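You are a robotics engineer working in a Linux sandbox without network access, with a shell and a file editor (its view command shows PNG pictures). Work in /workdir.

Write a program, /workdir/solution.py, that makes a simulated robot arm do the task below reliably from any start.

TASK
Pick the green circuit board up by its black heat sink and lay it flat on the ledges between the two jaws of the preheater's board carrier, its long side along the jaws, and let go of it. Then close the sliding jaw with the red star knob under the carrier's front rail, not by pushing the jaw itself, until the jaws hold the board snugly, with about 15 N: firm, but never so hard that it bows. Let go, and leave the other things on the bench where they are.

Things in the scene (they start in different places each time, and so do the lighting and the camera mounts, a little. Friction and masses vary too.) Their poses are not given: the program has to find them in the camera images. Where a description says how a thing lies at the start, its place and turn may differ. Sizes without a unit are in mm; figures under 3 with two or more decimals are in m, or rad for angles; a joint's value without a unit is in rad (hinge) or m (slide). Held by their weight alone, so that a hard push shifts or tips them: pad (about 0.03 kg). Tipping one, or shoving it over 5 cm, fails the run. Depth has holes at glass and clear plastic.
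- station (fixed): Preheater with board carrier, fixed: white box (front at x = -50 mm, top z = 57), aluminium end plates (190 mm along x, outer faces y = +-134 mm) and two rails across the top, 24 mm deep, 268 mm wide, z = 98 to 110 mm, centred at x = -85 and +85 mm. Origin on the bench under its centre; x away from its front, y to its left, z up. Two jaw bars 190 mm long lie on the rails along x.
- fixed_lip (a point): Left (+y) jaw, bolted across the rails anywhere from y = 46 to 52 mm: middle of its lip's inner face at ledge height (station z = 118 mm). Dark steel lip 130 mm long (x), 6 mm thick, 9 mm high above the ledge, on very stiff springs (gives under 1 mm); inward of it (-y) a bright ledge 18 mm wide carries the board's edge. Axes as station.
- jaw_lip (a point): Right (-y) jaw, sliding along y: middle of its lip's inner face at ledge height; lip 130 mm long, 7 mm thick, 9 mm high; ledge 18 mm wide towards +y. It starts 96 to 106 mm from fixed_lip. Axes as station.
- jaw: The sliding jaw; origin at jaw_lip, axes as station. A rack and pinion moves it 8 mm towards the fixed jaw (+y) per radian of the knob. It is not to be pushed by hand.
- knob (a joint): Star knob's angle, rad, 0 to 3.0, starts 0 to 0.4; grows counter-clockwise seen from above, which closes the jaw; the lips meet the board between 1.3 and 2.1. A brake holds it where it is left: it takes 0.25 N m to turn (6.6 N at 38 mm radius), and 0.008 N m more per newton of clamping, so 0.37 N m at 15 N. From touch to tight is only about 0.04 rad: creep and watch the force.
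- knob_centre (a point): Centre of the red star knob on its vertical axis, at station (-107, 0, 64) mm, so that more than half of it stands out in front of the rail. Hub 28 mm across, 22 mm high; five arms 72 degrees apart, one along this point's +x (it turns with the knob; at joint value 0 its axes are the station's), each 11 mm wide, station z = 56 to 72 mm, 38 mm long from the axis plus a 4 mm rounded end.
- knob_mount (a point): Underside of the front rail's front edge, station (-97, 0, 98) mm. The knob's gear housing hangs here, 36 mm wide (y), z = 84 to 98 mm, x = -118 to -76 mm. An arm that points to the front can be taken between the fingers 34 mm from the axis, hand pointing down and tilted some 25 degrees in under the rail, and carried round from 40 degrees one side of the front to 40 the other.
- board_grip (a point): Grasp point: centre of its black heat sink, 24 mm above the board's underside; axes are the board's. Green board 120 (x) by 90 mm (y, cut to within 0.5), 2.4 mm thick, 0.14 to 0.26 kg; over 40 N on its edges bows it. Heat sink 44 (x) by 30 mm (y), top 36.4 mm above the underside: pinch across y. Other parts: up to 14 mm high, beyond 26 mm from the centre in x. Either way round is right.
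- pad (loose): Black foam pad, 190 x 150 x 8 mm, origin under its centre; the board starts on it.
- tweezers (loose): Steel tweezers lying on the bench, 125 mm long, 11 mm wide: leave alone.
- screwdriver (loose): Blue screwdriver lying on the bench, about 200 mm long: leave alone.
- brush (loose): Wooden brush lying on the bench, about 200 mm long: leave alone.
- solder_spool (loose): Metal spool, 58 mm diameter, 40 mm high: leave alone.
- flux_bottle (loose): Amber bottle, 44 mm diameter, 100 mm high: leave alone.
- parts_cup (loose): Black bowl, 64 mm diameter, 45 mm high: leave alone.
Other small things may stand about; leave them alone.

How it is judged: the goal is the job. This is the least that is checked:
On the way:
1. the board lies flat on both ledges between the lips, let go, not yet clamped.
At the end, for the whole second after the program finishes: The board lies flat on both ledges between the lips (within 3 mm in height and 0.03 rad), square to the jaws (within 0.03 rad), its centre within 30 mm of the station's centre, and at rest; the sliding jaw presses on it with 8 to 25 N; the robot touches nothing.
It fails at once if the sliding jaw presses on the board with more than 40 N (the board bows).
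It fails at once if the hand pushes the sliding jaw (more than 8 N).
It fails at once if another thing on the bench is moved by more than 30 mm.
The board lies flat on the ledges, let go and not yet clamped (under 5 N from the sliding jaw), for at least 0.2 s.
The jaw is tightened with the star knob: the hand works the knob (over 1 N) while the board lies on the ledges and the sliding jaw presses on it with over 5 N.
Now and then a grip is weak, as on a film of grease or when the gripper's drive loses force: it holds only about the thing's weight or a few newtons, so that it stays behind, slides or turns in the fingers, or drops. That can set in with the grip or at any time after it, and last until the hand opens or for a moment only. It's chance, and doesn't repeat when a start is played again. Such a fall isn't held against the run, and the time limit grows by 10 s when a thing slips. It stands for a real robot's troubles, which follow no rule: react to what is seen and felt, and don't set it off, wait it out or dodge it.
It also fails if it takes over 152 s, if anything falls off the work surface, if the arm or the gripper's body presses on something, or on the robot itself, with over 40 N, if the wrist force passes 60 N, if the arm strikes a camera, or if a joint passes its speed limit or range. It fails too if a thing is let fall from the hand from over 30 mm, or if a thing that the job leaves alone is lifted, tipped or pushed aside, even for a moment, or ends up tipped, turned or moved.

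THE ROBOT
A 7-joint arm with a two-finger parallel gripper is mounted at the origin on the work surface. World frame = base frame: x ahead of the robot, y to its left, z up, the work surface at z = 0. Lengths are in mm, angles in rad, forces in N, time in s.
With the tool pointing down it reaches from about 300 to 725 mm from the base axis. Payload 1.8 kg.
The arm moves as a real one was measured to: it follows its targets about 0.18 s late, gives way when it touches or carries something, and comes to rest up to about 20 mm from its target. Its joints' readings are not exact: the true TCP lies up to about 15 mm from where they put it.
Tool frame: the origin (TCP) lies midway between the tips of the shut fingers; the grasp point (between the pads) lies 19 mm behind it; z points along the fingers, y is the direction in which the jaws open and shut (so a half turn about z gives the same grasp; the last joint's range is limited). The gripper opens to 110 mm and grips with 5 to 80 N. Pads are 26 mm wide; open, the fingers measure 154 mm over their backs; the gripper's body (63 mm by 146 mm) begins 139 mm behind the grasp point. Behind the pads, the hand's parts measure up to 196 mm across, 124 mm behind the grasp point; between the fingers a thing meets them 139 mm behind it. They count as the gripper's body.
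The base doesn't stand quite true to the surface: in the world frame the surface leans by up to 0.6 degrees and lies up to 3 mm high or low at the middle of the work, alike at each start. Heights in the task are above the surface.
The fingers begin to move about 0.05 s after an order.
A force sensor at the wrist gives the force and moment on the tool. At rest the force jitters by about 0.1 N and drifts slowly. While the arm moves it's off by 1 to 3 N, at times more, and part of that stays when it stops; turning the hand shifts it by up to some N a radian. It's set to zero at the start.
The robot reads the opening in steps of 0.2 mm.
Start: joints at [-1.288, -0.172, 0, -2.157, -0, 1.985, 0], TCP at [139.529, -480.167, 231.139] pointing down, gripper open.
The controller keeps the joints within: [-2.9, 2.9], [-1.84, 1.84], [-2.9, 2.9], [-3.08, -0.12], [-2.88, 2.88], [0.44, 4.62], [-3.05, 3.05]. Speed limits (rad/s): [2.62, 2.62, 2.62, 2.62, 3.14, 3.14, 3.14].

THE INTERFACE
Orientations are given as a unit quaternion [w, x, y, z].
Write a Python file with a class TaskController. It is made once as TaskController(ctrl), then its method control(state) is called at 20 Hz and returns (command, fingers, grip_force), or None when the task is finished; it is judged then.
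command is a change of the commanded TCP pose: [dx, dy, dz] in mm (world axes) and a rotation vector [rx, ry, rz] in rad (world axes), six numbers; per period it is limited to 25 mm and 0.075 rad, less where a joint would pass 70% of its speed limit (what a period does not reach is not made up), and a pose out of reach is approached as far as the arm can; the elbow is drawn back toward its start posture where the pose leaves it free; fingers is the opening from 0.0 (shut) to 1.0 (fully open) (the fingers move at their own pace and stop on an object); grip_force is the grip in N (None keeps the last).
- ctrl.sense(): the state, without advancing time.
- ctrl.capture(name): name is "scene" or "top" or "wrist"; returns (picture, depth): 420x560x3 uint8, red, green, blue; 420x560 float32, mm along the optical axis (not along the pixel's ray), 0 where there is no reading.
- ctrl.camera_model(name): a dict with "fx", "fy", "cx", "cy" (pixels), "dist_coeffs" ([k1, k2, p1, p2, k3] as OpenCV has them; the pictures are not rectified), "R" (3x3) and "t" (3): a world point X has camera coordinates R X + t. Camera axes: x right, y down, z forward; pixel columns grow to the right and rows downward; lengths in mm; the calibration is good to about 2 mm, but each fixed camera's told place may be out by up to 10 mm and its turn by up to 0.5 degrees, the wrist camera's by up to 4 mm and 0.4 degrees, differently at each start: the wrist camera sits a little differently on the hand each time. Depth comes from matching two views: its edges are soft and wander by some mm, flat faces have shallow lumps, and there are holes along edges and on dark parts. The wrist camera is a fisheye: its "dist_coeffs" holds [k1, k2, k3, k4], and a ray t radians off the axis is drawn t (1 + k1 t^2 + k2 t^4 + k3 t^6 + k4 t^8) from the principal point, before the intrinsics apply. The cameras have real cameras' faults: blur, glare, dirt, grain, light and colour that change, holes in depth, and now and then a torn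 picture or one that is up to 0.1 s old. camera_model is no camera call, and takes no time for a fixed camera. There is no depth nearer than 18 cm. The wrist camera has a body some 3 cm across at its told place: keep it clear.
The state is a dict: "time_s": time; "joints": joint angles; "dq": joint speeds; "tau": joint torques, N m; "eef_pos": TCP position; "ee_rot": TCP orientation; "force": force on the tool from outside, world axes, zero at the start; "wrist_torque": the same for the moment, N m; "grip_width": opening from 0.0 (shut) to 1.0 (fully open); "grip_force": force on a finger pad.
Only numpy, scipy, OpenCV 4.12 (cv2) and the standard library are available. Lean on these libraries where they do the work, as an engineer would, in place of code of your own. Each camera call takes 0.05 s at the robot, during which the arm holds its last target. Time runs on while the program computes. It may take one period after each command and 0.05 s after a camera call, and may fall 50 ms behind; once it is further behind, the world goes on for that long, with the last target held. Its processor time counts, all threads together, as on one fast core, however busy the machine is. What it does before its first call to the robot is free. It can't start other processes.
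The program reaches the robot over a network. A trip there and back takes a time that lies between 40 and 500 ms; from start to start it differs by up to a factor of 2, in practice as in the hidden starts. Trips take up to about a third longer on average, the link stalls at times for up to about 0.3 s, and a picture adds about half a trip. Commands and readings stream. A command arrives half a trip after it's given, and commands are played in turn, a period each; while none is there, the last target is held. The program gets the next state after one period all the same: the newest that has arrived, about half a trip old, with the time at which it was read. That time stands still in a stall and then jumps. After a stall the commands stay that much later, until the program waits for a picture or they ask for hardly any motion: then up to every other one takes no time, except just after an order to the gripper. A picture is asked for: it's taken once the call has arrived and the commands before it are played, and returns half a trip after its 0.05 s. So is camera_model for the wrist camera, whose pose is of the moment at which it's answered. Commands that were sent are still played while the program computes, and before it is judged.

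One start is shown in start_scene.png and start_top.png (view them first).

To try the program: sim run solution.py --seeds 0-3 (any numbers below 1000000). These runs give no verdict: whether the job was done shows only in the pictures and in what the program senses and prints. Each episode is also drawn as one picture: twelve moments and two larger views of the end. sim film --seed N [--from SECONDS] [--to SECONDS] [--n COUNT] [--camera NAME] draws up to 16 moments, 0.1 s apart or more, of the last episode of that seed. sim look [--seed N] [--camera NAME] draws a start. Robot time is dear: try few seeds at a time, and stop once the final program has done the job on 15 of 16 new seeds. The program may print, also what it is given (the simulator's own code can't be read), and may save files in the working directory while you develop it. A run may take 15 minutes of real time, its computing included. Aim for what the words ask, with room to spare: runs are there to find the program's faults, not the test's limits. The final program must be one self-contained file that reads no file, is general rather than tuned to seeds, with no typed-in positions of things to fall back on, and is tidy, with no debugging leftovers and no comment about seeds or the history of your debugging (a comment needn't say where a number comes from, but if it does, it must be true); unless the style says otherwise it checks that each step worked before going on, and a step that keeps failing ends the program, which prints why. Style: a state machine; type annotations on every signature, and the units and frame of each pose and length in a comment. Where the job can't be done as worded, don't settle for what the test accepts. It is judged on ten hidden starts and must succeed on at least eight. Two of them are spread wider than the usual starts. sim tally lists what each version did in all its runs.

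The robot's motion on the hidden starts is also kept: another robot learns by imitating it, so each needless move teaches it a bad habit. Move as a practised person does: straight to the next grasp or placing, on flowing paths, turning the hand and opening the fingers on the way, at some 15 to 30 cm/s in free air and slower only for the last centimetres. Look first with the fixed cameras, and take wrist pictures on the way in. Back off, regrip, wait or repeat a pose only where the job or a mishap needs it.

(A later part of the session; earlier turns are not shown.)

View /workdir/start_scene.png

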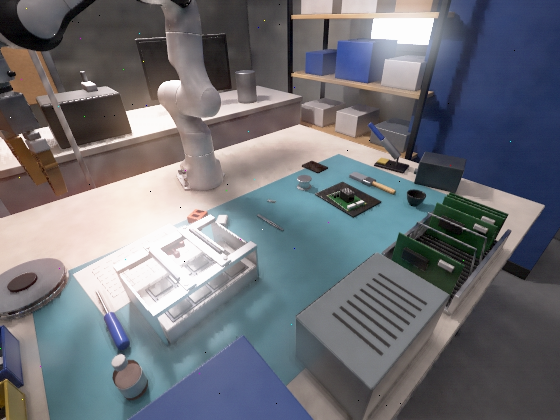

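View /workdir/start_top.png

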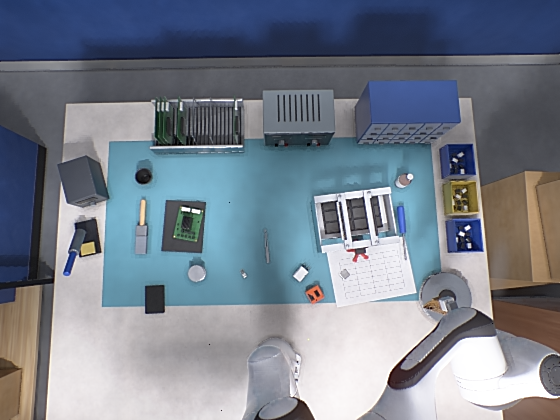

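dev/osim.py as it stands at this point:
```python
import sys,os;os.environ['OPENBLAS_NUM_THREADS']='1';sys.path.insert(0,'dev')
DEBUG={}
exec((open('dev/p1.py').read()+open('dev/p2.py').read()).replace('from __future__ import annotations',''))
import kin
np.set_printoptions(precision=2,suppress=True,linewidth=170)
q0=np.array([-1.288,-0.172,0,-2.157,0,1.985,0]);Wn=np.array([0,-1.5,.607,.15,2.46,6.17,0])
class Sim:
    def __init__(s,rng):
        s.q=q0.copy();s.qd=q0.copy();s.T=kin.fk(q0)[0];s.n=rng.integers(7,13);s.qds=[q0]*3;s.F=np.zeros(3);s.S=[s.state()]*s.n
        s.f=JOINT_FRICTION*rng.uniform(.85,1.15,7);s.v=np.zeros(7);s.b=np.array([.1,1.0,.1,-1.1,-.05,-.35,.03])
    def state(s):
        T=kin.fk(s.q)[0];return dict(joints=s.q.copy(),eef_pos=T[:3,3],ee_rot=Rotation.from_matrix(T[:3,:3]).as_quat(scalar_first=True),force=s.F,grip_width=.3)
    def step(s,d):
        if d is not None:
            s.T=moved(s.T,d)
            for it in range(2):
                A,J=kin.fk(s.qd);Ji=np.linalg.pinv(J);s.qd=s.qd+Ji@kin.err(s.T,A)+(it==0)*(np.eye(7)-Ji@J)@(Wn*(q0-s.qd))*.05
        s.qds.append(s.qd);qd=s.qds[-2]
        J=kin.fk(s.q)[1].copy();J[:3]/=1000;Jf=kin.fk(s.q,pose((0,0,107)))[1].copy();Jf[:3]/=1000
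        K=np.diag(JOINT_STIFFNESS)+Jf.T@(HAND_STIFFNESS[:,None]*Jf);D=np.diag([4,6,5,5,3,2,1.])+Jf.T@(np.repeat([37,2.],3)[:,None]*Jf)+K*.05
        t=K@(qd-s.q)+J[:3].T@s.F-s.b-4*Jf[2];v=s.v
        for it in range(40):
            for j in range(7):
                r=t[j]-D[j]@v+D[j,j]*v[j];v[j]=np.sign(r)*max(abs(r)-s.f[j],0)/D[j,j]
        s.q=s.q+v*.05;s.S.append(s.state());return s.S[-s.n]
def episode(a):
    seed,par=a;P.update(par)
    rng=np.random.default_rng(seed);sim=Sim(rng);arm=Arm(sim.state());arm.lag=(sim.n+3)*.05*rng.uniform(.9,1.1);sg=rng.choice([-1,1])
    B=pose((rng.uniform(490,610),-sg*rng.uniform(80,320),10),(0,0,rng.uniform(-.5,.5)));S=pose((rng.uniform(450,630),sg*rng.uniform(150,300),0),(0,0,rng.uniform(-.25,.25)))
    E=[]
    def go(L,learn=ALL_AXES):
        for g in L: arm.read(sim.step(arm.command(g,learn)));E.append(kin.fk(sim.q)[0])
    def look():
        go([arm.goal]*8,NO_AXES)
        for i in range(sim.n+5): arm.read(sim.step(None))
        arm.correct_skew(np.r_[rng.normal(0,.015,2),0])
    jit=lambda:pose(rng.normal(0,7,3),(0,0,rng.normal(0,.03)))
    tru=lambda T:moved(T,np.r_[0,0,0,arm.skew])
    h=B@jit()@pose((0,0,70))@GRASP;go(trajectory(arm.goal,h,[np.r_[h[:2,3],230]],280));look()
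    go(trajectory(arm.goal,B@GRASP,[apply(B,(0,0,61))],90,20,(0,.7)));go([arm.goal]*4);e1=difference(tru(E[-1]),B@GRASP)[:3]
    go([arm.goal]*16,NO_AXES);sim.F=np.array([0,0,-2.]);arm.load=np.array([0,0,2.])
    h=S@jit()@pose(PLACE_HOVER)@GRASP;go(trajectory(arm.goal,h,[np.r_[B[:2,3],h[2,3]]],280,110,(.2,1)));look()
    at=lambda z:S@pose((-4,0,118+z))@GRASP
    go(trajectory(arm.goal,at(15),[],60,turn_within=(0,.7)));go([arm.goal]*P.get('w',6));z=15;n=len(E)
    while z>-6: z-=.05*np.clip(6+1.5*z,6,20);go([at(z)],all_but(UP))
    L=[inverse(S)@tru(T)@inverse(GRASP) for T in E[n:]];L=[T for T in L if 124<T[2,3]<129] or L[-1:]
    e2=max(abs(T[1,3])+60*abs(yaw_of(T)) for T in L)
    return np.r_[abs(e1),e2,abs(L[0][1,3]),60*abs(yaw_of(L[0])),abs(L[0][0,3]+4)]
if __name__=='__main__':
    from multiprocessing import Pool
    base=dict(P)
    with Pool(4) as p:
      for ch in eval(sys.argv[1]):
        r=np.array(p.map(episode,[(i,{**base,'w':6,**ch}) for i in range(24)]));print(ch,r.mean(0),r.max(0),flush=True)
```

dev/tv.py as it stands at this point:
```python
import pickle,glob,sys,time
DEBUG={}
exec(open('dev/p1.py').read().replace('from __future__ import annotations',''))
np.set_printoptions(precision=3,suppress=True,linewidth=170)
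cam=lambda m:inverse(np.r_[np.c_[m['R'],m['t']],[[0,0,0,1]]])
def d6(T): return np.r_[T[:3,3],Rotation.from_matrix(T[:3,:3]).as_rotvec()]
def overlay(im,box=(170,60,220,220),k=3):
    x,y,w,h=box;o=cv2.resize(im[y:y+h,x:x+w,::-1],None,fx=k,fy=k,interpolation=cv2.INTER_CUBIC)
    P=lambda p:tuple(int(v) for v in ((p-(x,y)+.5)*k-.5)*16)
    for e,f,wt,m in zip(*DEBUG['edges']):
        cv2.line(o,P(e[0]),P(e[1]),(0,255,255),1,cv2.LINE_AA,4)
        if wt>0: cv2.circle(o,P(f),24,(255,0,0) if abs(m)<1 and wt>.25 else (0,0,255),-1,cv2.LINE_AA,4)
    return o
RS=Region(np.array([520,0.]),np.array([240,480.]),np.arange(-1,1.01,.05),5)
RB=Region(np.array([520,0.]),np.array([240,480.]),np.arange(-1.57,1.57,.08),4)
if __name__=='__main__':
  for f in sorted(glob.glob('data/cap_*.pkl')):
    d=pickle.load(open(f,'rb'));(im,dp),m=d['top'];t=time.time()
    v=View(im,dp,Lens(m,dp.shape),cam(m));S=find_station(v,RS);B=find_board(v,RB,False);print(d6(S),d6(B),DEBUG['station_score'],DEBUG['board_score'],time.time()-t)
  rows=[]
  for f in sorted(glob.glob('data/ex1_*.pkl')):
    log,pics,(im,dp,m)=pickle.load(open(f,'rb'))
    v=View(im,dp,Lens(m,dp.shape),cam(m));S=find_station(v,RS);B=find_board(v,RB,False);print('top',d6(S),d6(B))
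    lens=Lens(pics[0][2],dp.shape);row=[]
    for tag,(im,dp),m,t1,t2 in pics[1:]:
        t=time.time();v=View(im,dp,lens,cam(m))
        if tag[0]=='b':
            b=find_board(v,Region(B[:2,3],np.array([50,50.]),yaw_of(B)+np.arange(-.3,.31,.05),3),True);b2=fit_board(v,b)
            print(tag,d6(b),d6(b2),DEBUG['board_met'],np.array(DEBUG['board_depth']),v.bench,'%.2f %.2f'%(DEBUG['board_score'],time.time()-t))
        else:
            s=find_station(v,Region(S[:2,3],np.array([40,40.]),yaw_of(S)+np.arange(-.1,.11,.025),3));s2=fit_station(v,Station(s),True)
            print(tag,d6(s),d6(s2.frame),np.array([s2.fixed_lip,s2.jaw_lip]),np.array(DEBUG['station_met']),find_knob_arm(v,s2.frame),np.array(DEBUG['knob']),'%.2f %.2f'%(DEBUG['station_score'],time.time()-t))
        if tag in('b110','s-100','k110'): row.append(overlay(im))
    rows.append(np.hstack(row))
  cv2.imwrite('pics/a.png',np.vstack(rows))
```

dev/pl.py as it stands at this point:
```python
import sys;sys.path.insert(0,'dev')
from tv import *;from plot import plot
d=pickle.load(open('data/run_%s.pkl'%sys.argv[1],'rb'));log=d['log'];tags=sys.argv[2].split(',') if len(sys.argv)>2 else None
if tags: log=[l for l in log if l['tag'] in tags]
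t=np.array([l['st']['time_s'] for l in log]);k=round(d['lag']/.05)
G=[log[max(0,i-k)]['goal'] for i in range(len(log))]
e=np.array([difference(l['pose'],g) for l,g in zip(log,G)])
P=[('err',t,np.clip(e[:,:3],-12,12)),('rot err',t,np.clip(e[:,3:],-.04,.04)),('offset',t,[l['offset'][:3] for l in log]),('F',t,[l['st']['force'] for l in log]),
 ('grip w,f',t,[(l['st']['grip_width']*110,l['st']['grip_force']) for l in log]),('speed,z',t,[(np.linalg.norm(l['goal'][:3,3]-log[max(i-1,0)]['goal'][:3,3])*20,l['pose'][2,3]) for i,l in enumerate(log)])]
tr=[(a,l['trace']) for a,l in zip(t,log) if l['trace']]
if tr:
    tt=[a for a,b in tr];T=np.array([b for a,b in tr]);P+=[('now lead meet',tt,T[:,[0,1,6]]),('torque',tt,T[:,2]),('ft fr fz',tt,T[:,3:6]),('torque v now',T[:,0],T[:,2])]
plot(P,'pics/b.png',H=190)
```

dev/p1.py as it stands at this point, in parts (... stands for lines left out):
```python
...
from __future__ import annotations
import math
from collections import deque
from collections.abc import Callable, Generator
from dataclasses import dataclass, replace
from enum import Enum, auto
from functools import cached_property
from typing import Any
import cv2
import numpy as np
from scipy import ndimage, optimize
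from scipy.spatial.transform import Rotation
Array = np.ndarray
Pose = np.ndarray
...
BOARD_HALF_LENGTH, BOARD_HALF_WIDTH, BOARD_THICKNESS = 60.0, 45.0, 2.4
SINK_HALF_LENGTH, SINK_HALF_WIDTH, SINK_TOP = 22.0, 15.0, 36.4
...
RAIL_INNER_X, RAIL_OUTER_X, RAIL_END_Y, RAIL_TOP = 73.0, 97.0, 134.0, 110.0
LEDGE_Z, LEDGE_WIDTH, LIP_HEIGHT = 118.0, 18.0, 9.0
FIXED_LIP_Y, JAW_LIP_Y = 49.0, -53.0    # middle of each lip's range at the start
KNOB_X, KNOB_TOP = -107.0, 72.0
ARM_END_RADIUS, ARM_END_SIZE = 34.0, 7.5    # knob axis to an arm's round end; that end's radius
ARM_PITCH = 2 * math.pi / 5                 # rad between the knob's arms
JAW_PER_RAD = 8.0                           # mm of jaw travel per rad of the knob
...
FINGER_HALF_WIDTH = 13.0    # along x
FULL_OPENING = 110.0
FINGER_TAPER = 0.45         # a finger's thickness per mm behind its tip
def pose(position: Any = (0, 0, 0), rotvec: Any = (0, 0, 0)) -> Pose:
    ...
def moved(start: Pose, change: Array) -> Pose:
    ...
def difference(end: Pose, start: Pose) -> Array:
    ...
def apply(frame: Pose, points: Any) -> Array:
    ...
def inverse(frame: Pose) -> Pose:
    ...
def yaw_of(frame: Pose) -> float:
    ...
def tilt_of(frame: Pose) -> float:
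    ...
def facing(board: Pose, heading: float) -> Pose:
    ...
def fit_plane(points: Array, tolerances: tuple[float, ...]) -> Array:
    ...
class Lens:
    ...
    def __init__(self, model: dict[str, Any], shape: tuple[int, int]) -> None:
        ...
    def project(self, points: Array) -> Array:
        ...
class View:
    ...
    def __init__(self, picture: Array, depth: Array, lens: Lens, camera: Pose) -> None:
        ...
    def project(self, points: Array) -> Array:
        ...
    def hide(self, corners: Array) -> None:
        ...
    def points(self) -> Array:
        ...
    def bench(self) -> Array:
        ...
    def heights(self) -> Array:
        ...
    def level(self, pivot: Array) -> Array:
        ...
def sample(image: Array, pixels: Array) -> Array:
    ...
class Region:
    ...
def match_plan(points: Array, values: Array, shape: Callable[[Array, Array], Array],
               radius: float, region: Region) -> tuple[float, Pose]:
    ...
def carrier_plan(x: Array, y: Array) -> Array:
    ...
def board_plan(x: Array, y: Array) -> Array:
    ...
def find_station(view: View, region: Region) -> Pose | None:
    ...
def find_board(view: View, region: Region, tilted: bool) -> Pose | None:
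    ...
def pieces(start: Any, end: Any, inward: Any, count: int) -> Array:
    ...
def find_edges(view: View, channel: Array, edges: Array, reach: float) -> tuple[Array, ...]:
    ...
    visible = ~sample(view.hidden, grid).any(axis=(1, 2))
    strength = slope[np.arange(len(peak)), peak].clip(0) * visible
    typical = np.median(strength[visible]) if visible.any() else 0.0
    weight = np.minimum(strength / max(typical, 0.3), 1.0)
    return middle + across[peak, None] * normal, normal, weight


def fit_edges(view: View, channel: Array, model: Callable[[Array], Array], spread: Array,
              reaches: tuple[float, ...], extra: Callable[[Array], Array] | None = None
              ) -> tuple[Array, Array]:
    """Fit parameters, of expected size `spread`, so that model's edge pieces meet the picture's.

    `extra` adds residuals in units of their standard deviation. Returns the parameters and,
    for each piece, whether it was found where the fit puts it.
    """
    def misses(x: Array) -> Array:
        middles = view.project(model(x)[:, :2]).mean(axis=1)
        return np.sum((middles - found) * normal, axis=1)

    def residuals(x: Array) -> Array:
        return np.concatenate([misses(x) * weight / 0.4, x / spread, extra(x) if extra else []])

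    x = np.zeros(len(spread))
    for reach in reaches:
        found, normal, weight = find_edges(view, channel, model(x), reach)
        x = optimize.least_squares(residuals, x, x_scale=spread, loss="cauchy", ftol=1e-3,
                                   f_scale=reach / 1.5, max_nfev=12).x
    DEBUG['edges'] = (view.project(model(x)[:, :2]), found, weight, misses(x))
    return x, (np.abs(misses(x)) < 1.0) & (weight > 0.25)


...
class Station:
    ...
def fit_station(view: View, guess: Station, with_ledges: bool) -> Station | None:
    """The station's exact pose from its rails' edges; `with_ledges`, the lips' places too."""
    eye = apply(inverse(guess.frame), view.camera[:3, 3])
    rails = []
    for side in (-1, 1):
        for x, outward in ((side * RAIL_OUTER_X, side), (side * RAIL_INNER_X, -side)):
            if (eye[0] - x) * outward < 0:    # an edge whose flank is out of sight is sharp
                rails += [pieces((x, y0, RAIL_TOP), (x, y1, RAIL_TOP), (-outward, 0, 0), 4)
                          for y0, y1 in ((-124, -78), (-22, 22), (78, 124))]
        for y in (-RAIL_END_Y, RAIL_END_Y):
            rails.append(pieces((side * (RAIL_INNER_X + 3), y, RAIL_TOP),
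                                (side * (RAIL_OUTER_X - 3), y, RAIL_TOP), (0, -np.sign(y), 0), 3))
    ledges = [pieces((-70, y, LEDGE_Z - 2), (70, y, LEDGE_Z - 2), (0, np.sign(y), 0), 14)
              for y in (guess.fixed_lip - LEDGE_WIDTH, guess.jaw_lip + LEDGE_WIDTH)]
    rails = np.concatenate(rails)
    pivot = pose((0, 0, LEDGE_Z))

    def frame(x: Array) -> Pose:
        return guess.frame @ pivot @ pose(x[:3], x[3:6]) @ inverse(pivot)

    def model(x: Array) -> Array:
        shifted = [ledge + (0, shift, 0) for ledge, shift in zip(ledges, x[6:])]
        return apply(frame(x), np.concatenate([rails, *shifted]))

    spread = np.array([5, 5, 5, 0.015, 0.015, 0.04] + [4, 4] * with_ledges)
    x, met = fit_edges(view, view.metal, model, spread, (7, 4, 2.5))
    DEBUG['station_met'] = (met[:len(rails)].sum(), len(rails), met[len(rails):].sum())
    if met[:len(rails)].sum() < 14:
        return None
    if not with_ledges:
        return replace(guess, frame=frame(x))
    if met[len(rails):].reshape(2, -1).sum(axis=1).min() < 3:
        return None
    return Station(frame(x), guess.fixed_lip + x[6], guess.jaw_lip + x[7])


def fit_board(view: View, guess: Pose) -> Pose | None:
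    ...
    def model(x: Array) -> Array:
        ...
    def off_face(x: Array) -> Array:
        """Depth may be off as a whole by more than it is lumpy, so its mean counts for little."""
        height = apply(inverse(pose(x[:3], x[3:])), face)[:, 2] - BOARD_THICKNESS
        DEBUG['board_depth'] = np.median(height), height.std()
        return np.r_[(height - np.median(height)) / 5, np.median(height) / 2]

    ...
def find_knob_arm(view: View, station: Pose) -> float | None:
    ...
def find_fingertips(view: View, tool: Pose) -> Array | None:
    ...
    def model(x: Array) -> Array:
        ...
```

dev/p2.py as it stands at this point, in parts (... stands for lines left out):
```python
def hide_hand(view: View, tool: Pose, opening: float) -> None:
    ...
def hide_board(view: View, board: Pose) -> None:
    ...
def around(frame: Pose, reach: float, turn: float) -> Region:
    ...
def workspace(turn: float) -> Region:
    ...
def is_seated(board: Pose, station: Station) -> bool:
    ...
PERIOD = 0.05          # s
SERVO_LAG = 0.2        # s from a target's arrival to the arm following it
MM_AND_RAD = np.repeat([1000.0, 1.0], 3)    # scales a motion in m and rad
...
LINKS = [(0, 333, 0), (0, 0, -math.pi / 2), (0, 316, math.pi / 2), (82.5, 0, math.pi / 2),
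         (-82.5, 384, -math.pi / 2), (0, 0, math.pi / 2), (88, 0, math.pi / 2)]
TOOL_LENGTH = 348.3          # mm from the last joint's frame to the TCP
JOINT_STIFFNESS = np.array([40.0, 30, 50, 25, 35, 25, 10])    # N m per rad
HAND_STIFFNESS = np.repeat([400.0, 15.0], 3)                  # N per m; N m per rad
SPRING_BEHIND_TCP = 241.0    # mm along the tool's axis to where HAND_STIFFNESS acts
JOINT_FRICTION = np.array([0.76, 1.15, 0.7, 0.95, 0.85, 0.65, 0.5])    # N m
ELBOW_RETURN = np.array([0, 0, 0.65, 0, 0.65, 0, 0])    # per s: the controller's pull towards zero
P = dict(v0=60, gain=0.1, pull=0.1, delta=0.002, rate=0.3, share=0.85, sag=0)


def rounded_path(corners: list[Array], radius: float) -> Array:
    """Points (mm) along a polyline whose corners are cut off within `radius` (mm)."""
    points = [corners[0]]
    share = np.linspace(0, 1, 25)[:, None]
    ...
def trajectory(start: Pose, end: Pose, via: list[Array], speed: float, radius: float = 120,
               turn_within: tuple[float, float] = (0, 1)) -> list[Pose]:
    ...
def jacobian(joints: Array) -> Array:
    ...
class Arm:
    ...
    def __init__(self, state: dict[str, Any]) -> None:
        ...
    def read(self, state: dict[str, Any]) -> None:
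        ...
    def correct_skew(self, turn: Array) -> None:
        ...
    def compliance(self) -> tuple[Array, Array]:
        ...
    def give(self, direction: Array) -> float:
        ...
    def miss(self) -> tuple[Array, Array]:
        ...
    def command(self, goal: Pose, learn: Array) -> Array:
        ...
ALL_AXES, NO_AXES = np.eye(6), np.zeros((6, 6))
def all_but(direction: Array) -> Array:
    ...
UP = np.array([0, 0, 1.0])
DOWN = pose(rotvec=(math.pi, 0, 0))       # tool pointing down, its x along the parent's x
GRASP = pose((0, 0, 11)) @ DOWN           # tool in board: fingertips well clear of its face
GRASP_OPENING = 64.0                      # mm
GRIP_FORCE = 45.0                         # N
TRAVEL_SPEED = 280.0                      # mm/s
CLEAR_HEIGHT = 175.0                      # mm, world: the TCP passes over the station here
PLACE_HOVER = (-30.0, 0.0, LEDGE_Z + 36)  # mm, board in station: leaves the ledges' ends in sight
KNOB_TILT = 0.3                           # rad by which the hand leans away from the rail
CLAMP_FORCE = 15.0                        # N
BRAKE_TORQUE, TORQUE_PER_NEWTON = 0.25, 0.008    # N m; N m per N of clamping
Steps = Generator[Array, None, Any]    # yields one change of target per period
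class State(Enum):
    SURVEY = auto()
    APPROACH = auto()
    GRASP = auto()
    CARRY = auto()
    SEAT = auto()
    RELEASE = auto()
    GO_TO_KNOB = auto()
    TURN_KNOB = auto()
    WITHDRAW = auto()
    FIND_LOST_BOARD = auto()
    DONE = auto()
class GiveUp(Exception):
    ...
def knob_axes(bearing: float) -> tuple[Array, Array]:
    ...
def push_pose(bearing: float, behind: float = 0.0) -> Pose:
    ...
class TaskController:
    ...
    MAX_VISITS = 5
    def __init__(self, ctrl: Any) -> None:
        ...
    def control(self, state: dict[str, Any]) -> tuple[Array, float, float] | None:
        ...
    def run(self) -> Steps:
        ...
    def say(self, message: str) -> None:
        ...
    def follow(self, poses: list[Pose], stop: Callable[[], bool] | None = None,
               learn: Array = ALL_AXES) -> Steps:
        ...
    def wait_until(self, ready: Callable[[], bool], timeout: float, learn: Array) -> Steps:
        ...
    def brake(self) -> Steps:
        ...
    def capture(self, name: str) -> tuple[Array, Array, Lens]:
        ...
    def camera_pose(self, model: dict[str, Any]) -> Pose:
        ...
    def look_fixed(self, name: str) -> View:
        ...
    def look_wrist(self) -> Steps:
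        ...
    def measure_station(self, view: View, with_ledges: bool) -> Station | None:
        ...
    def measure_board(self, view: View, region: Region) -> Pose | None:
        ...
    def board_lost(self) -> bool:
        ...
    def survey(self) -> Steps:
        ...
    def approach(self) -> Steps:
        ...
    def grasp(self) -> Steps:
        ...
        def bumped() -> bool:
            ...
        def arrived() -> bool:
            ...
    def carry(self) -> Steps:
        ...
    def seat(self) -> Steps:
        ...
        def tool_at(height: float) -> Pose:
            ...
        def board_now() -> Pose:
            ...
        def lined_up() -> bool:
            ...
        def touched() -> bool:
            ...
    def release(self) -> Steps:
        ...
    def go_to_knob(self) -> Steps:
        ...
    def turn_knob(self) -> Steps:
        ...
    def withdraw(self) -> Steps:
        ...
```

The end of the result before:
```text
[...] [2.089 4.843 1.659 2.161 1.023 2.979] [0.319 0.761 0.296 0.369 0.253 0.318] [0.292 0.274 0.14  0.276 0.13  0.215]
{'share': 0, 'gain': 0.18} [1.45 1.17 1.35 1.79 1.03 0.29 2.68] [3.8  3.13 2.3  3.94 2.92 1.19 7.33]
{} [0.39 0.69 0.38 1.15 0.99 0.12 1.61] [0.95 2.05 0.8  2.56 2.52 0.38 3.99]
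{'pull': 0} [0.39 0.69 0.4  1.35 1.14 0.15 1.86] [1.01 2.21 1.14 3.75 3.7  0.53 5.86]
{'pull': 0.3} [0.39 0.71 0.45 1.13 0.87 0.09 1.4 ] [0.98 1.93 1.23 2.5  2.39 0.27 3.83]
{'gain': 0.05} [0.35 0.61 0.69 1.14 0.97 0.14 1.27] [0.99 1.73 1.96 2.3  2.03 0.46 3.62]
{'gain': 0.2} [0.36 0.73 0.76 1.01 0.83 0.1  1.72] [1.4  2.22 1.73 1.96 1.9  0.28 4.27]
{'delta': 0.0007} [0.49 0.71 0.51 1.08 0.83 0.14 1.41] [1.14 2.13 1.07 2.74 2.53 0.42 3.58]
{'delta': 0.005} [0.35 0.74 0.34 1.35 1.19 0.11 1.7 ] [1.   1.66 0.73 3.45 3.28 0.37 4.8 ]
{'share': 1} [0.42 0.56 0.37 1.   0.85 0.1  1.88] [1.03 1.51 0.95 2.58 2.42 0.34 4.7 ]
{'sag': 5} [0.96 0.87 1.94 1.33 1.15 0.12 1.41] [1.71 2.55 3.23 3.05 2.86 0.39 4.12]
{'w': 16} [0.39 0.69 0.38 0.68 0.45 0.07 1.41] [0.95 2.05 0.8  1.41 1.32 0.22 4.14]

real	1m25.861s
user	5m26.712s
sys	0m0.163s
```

```bash
cd /workdir; cat > dev/rv.py <<'E'
import sys,os;os.environ['OPENBLAS_NUM_THREADS']='1';sys.path.insert(0,'dev')
import pickle,glob,time
DEBUG={}
exec((open('dev/p1.py').read()+open('dev/p2.py').read()).replace('from __future__ import annotations',''))
src=open('dev/tv.py').read();exec(src[src.index('np.set_print'):src.index('RS=')])
def mkview(d,p,lens):
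    st=p['st'];T=moved(pose(st['eef_pos'],Rotation.from_quat(st['ee_rot'],scalar_first=True).as_rotvec()),np.r_[0,0,0,p['skew']])
    v=View(p['im'],p['dp'],lens,T@d['mount']);turn=v.level(T[:3,3]);T=moved(T,np.r_[0,0,0,turn]);hide_hand(v,T,st['grip_width']*110);return v,T,turn
if __name__=='__main__':
  rows=[]
  for id in sys.argv[1:]:
    d=pickle.load(open('data/run_%s.pkl'%id,'rb'));lens=Lens(d['models']['wrist'],(420,560));row=[]
    for p in d['pics']:
        if p['name']!='wrist' or p['tag']=='APPROACH': continue
        v,T,turn=mkview(d,p,lens);pre=p['pre'];S=Station(**pre['station'])
        b0=find_board(v,around(T@pre['held'] if p['tag']=='CARRY' else pre['board'],45,.2),True)
        b=None if b0 is None else fit_board(v,b0);E=[DEBUG['edges']]
        if p['tag']=='CARRY' and b is not None: hide_board(v,b)
        r=find_station(v,around(S.frame,45,.1));s=None if r is None else fit_station(v,replace(S,frame=r),p['tag']=='CARRY');E.append(DEBUG['edges'])
        DEBUG['edges']=[np.concatenate(x) for x in zip(*E)]
        print(id,p['tag'],'skew',p['skew']+turn,'v',np.abs(p['st']['dq']).max().round(3),'\n   st',s and d6(s.frame),s and np.array([s.fixed_lip,s.jaw_lip]),np.array(DEBUG['station_met']),'%.2f'%DEBUG['station_score'],'\n   board',None if b is None else d6(inverse(T)@b@DOWN if p['tag']=='CARRY' else inverse(s.frame if s else S.frame)@b),DEBUG['board_met'],np.array(DEBUG['board_depth']))
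        o=overlay(p['im'],(160,70,300 if p['tag']=='WITHDRAW' else 240,230),k=2.5);hid=cv2.resize(v.hidden[70:300,160:160+int(o.shape[1]/2.5)],o.shape[1::-1],interpolation=0)
        cv2.drawContours(o,cv2.findContours(hid,cv2.RETR_LIST,cv2.CHAIN_APPROX_NONE)[0],-1,(255,0,255),1);row.append(o)
    rows.append(np.hstack(row))
  W=max(r.shape[1] for r in rows);cv2.imwrite('pics/a.png',np.vstack([np.pad(r,((0,0),(0,W-r.shape[1]),(0,0))) for r in rows]))
E
python3 dev/rv.py 17913 19480
```

View /workdir/pics/a.png

```text
17913 CARRY skew [0.022 0.029 0.   ] v 0.023 
   st [578.325 260.975   2.857  -0.     -0.001  -0.19 ] [ 50.627 -53.034] [20 36  6] 0.40 
   board [ 2.787  0.915 12.5    0.007  0.004 -0.009] [10  4  0  4] [3.554 1.035]
17913 GO_TO_KNOB skew [0.007 0.027 0.   ] v 0.002 
   st [576.293 271.309   2.435   0.     -0.002  -0.179] [ 50.627 -53.034] [34 36  0] 0.40 
   board [  0.831   0.417 117.26   -0.003   0.015  -0.012] [ 0 10 10 10] [2.055 1.47 ]
17913 WITHDRAW skew [0.006 0.023 0.   ] v 0.003 
   st [576.562 269.319   2.772   0.001  -0.003  -0.182] [ 50.627 -53.034] [36 36  0] 0.39 
   board [  0.803   0.396 117.289  -0.002   0.008  -0.011] [ 1 10 10 10] [2.362 2.606]
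19480 CARRY skew [0.035 0.01  0.   ] v 0.012 
   st [ 633.235 -177.2      6.222   -0.006   -0.003    0.185] [ 50.786 -53.653] [19 36 14] 0.38 
   board [-1.396 -2.903 13.343 -0.001  0.006 -0.013] [10  4  0  4] [1.17  2.766]
19480 GO_TO_KNOB skew [0.029 0.008 0.   ] v 0.001 
   st [ 635.457 -172.735    6.118   -0.005   -0.01     0.186] [ 50.786 -53.653] [28 36  0] 0.38 
   board [  0.995  -0.83  117.264   0.003  -0.002   0.001] [ 3 10 10 10] [2.033 2.279]
19480 WITHDRAW skew [0.035 0.008 0.   ] v 0.001 
   st [ 620.944 -157.05     0.317    0.17     0.066    0.298] [ 50.786 -53.653] [19 36  0] 0.37 
   board [ -3.295   4.718 124.833  -0.172  -0.049  -0.118] [ 1 10 10 10] [0.006 1.407]
```

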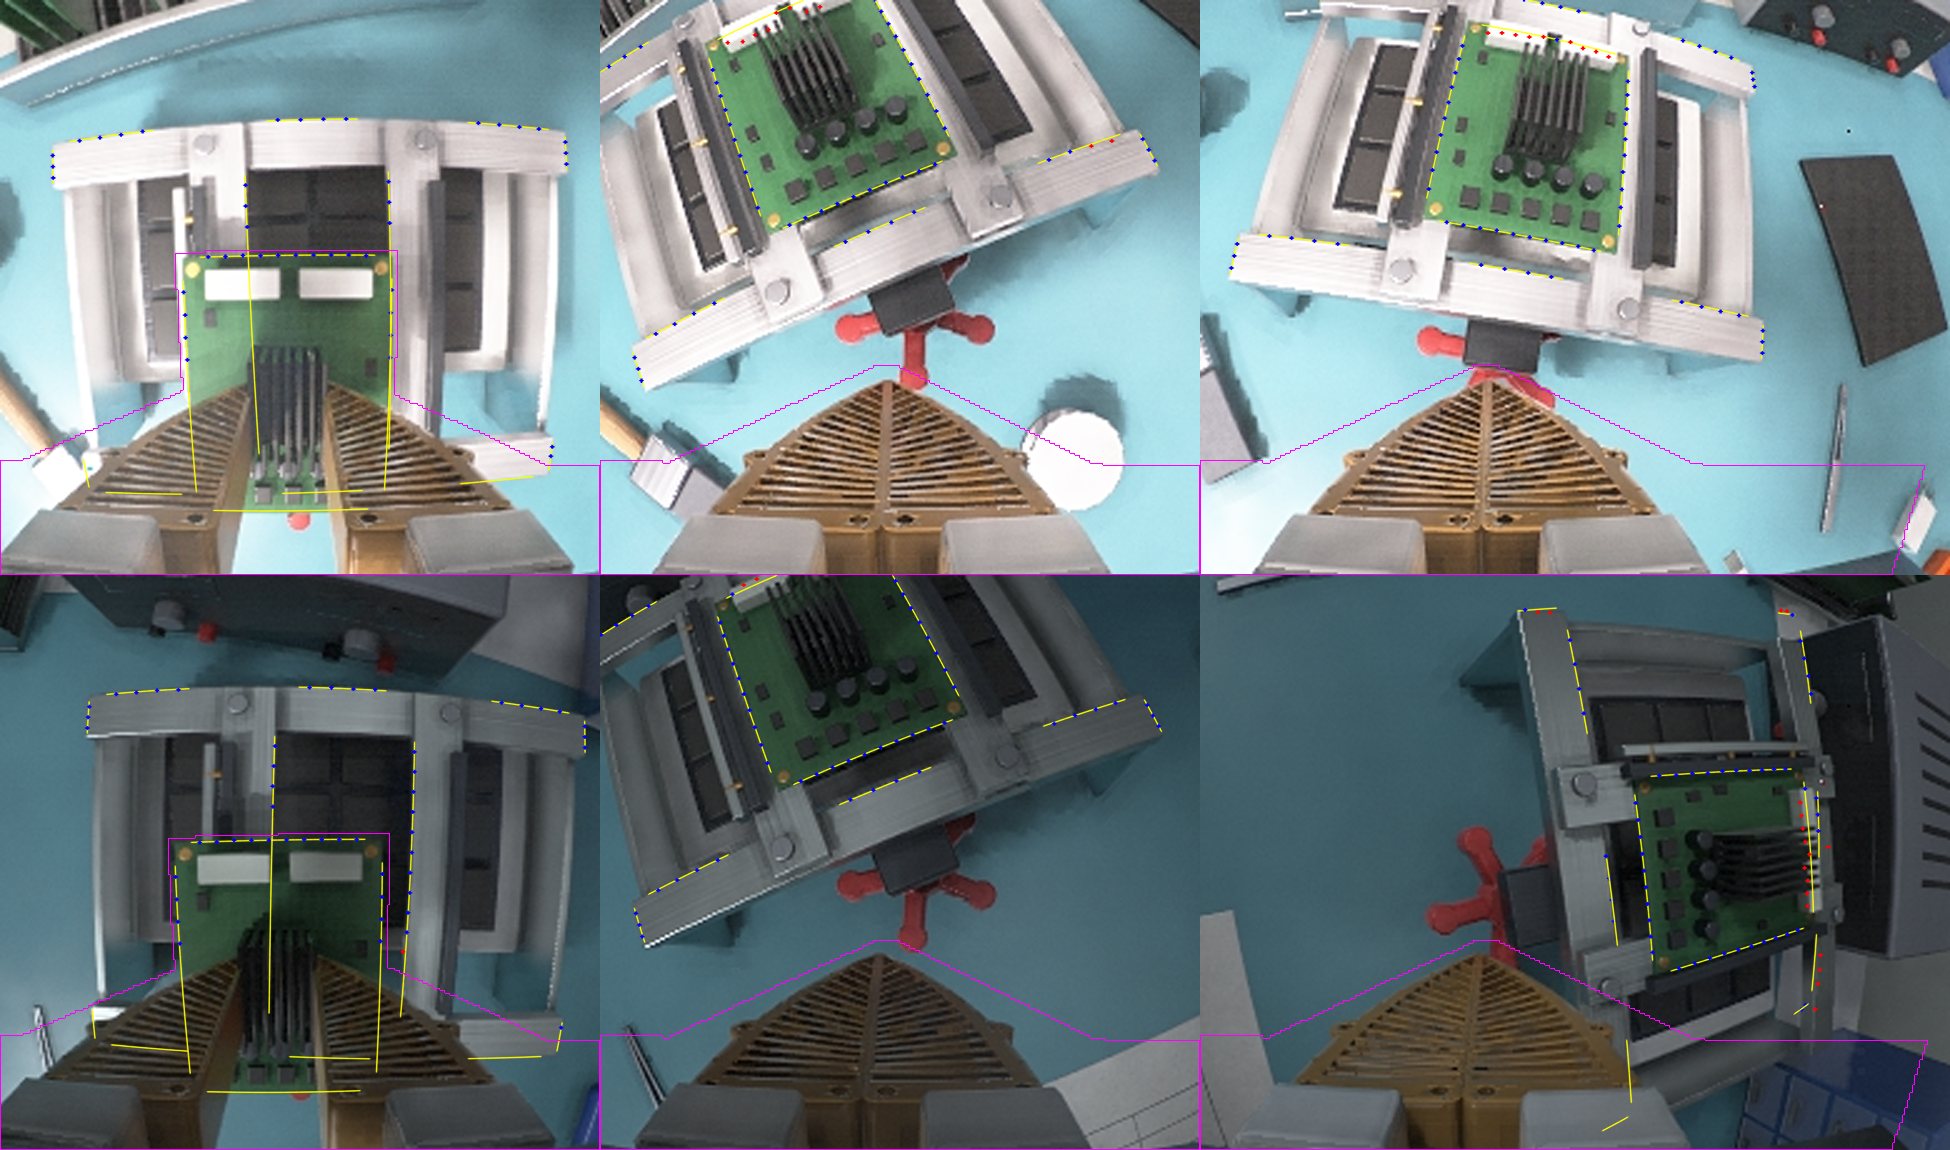

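```bash
cd /workdir; python3 - <<'E'
s=open('dev/p1.py').read()
s=s.replace('''        return np.concatenate([misses(x) * weight / 0.4, x / spread, extra(x) if extra else []])
''','''        tempered = softened(misses(x), reach / 4) * weight / 0.4
        return np.concatenate([tempered, x / spread, extra(x) if extra else []])
''').replace('''x_scale=spread, loss="cauchy", ftol=1e-3,
                                   f_scale=reach / 1.5, max_nfev=12).x''','''x_scale=spread, ftol=1e-3, max_nfev=12).x''')
s=s.replace('''def fit_edges(''','''def softened(residuals: Array, scale: float) -> Array:
    """Residuals whose squares are the Cauchy loss: those far beyond `scale` count for little."""
    return np.sign(residuals) * scale * np.sqrt(np.log1p((residuals / scale) ** 2))


def fit_edges(''')
s=s.replace("np.r_[(height - np.median(height)) / 5, np.median(height) / 2]","np.r_[softened(height - np.median(height), 4) / 5, np.median(height) / 3]")
s=s.replace("[5, 5, 5, 0.015, 0.015, 0.04]","[5, 5, 4, 0.006, 0.006, 0.03]")
open('dev/p1.py','w').write(s)
s=open('dev/p2.py').read()
s=s.replace("P = dict(v0=60, gain=0.1, pull=0.1, delta=0.002, rate=0.3, share=0.85, sag=0)","P = dict(v0=60, gain=0.12, pull=0.3, delta=0.0015, rate=0.3, share=0.95, sag=0)").replace("0.65, 0, 0.65, 0, 0]","0.65, 0, 0.4, 0, 0]")
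open('dev/p2.py','w').write(s)
E
python3 dev/rv.py 17913 19480 | grep -A2 -E "WITHD|CARRY"
cat > dev/ex2.py <<'E'
_H=TaskController
class TaskController(_H):
    def approach(s):
        S=s.station.frame;home=np.array([-60,0,185.])
        def go(p,v=60):
            yield from s.follow(trajectory(s.arm.goal,S@pose(home+p)@DOWN,[],v))
        def look(tag):
            yield from s.follow([s.arm.goal]*14)
            v=yield from s.look_wrist();st=s.measure_station(v,True)
            print(tag,d6(st.frame),np.array([st.fixed_lip,st.jaw_lip]),s.arm.skew,difference(s.arm.pose,s.arm.goal)[:3],s.arm.state['joints'])
        yield from go(np.zeros(3),280);yield from look('arrive')
        for p in ((0,25,0),(0,0,0),(0,-25,0),(0,0,0),(45,0,0),(45,0,-30),(0,0,0),(0,0,60)):
            yield from go(np.array(p));yield from look(str(p).ljust(12))
        return State.DONE
E
cat dev/p1.py dev/p2.py dev/harness.py dev/ex2.py > dev/run.py; sim run dev/run.py --seeds 3-4
```

```text
17913 CARRY skew [0.022 0.029 0.   ] v 0.023 
   st [578.352 260.987   2.872  -0.     -0.     -0.19 ] [ 50.597 -53.063] [20 36  6] 0.40 
   board [ 2.802  0.898 12.737  0.007  0.008 -0.01 ] [10  4  0  4] [3.674 1.037]
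--
17913 WITHDRAW skew [0.006 0.023 0.   ] v 0.003 
   st [576.594 269.335   2.757   0.001  -0.003  -0.182] [ 50.627 -53.034] [36 36  0] 0.39 
   board [  0.818   0.398 117.641   0.002   0.003  -0.012] [ 2 10 10 10] [2.034 2.595]
19480 CARRY skew [0.035 0.01  0.   ] v 0.012 
   st [ 633.12  -177.191    6.291   -0.001   -0.001    0.187] [ 51.254 -53.197] [19 36 14] 0.38 
   board [-1.368 -2.973 13.78   0.004  0.016 -0.012] [10  4  0  4] [1.279 2.792]
--
19480 WITHDRAW skew [0.035 0.008 0.   ] v 0.001 
   st [ 629.434 -180.131    6.01    -0.       0.       0.187] [ 50.786 -53.653] [19 36  0] 0.37 
   board [ -0.145   7.147 117.999   0.003  -0.004  -0.005] [ 1 10 10 10] [0.158 1.401]
seed 3: ran (33.08 s, 0.97 s of it while the program computed)
  peaks (forces smoothed over 0.04 s; joint_speed as a share of its limit): {'wrist_N': 1.49, 'joint_speed': 0.21}
  printed:
       0.0 s  SURVEY
       1.4 s  APPROACH
    arrive [ 592.468 -272.962    7.44     0.       0.001    0.031] [ 48.558 -53.09 ] [0.033 0.004 0.   ] [ 0.504 -0.994 -3.747] [-0.646  0.195  0.185 -1.842 -0.041  2.026 -0.472]
    (0, 25, 0)   [ 592.848 -273.858    8.075   -0.002    0.001    0.033] [ 48.509 -52.816] [0.036 0.005 0.   ] [-1.714 -1.084  0.015] [-0.516  0.125  0.099 -1.928 -0.054  2.071 -0.413]
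    (0, 0, 0)    [ 592.224 -273.716    8.332   -0.       0.002    0.034] [ 48.938 -52.56 ] [0.036 0.003 0.   ] [ 0.09   0.009 -0.133] [-0.498  0.163  0.042 -1.878 -0.042  2.058 -0.456]
    (0, -25, 0)  [ 591.702 -273.624    9.01    -0.       0.001    0.033] [ 48.897 -52.546] [0.036 0.002 0.   ] [-0.089 -0.018 -0.102] [-0.499  0.201  0.005 -1.825 -0.034  2.041 -0.498]
    (0, 0, 0)    [ 592.369 -273.666    8.018   -0.       0.002    0.034] [ 48.983 -52.639] [0.036 0.003 0.   ] [-0.181  0.083 -0.01 ] [-0.46   0.16   0.004 -1.881 -0.039  2.061 -0.46 ]
    (45, 0, 0)   [ 591.913 -274.466    8.687   -0.001    0.002    0.032] [ 49.115 -52.587] [0.037 0.004 0.   ] [-0.773 -0.165 -0.32 ] [-0.431  0.284  0.006 -1.708 -0.035  2.009 -0.431]
    (45, 0, -30) [ 592.304 -274.295    9.021   -0.       0.002    0.034] [ 49.095 -52.299] [0.036 0.004 0.   ] [-0.717 -0.009  0.243] [-0.425  0.306 -0.    -1.754 -0.038  2.077 -0.428]
    (0, 0, 0)    [ 592.073 -273.439    8.605   -0.       0.003    0.033] [ 48.661 -52.844] [0.036 0.004 0.   ] [-0.448  0.928 -1.202] [-0.444  0.159 -0.015 -1.885 -0.029  2.064 -0.465]
    (0, 0, 60)   [ 591.59  -273.735    7.72    -0.       0.001    0.031] [ 48.741 -52.413] [0.037 0.003 0.   ] [ 0.296 -0.652 -0.731] [-0.444  0.127 -0.015 -1.772 -0.03   1.919 -0.468]
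      31.5 s  done
    id 21859 lag 0.825
seed 4: ran (31.27 s, 1.29 s of it while the program computed)
  peaks (forces smoothed over 0.04 s; joint_speed as a share of its limit): {'wrist_N': 2.06, 'joint_speed': 0.28}
  printed:
       0.0 s  SURVEY
       0.9 s  APPROACH
    arrive [579.364 263.631  -1.307  -0.      0.003  -0.163] [ 51.469 -52.07 ] [0.023 0.027 0.   ] [ 1.664 -1.425 -1.856] [ 0.151  0.147  0.378 -1.909 -0.059  2.032  0.716]
    (0, 25, 0)   [580.162 263.682  -2.265  -0.      0.001  -0.163] [ 51.63  -52.379] [0.022 0.026 0.   ] [ 2.976  0.18  -0.439] [ 0.386  0.174  0.185 -1.864 -0.068  2.04   0.762]
    (0, 0, 0)    [579.788 263.965  -1.943   0.001   0.001  -0.162] [ 51.507 -52.009] [0.022 0.025 0.   ] [-0.175  0.932 -0.369] [ 0.454  0.111  0.083 -1.946 -0.047  2.069  0.719]
    (0, -25, 0)  [579.305 263.876  -1.845   0.001   0.002  -0.161] [ 51.75  -51.472] [0.022 0.025 0.   ] [-0.907  0.467 -0.432] [ 0.465  0.062  0.035 -2.009 -0.038  2.085  0.676]
    (0, 0, 0)    [579.644 263.701  -1.81    0.001   0.002  -0.163] [ 51.74  -51.578] [0.022 0.025 0.   ] [ 1.06  -1.096  0.014] [ 0.503  0.115  0.027 -1.939 -0.04   2.061  0.712]
    (45, 0, 0)   [579.189 262.994  -1.328   0.      0.002  -0.163] [ 51.25  -52.213] [0.024 0.025 0.   ] [ 1.893  1.492 -0.289] [ 0.493  0.224 -0.008 -1.793 -0.03   2.03   0.656]
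    (45, 0, -30) [579.055 262.932  -0.681   0.001   0.003  -0.161] [ 51.608 -51.894] [0.023 0.024 0.   ] [ 0.238 -0.257  1.36 ] [ 0.494  0.243 -0.008 -1.84  -0.037  2.093  0.665]
    (0, 0, 0)    [579.594 263.852  -1.69   -0.      0.002  -0.162] [ 51.655 -51.898] [0.022 0.025 0.   ] [ 0.415 -0.837 -1.292] [ 0.529  0.112  0.002 -1.946 -0.039  2.068  0.71 ]
    (0, 0, 60)   [579.301 263.366  -1.658  -0.      0.002  -0.166] [ 51.564 -51.988] [0.023 0.026 0.   ] [0.198 0.835 1.198] [ 0.531  0.074  0.002 -1.833 -0.033  1.919  0.703]
      29.7 s  done
    id 19498 lag 0.5417000000000001
seed 3 drawn, picture: /workdir/pics/film_15_3.png
seed 4 drawn, picture: /workdir/pics/film_15_4.png
2 run
```

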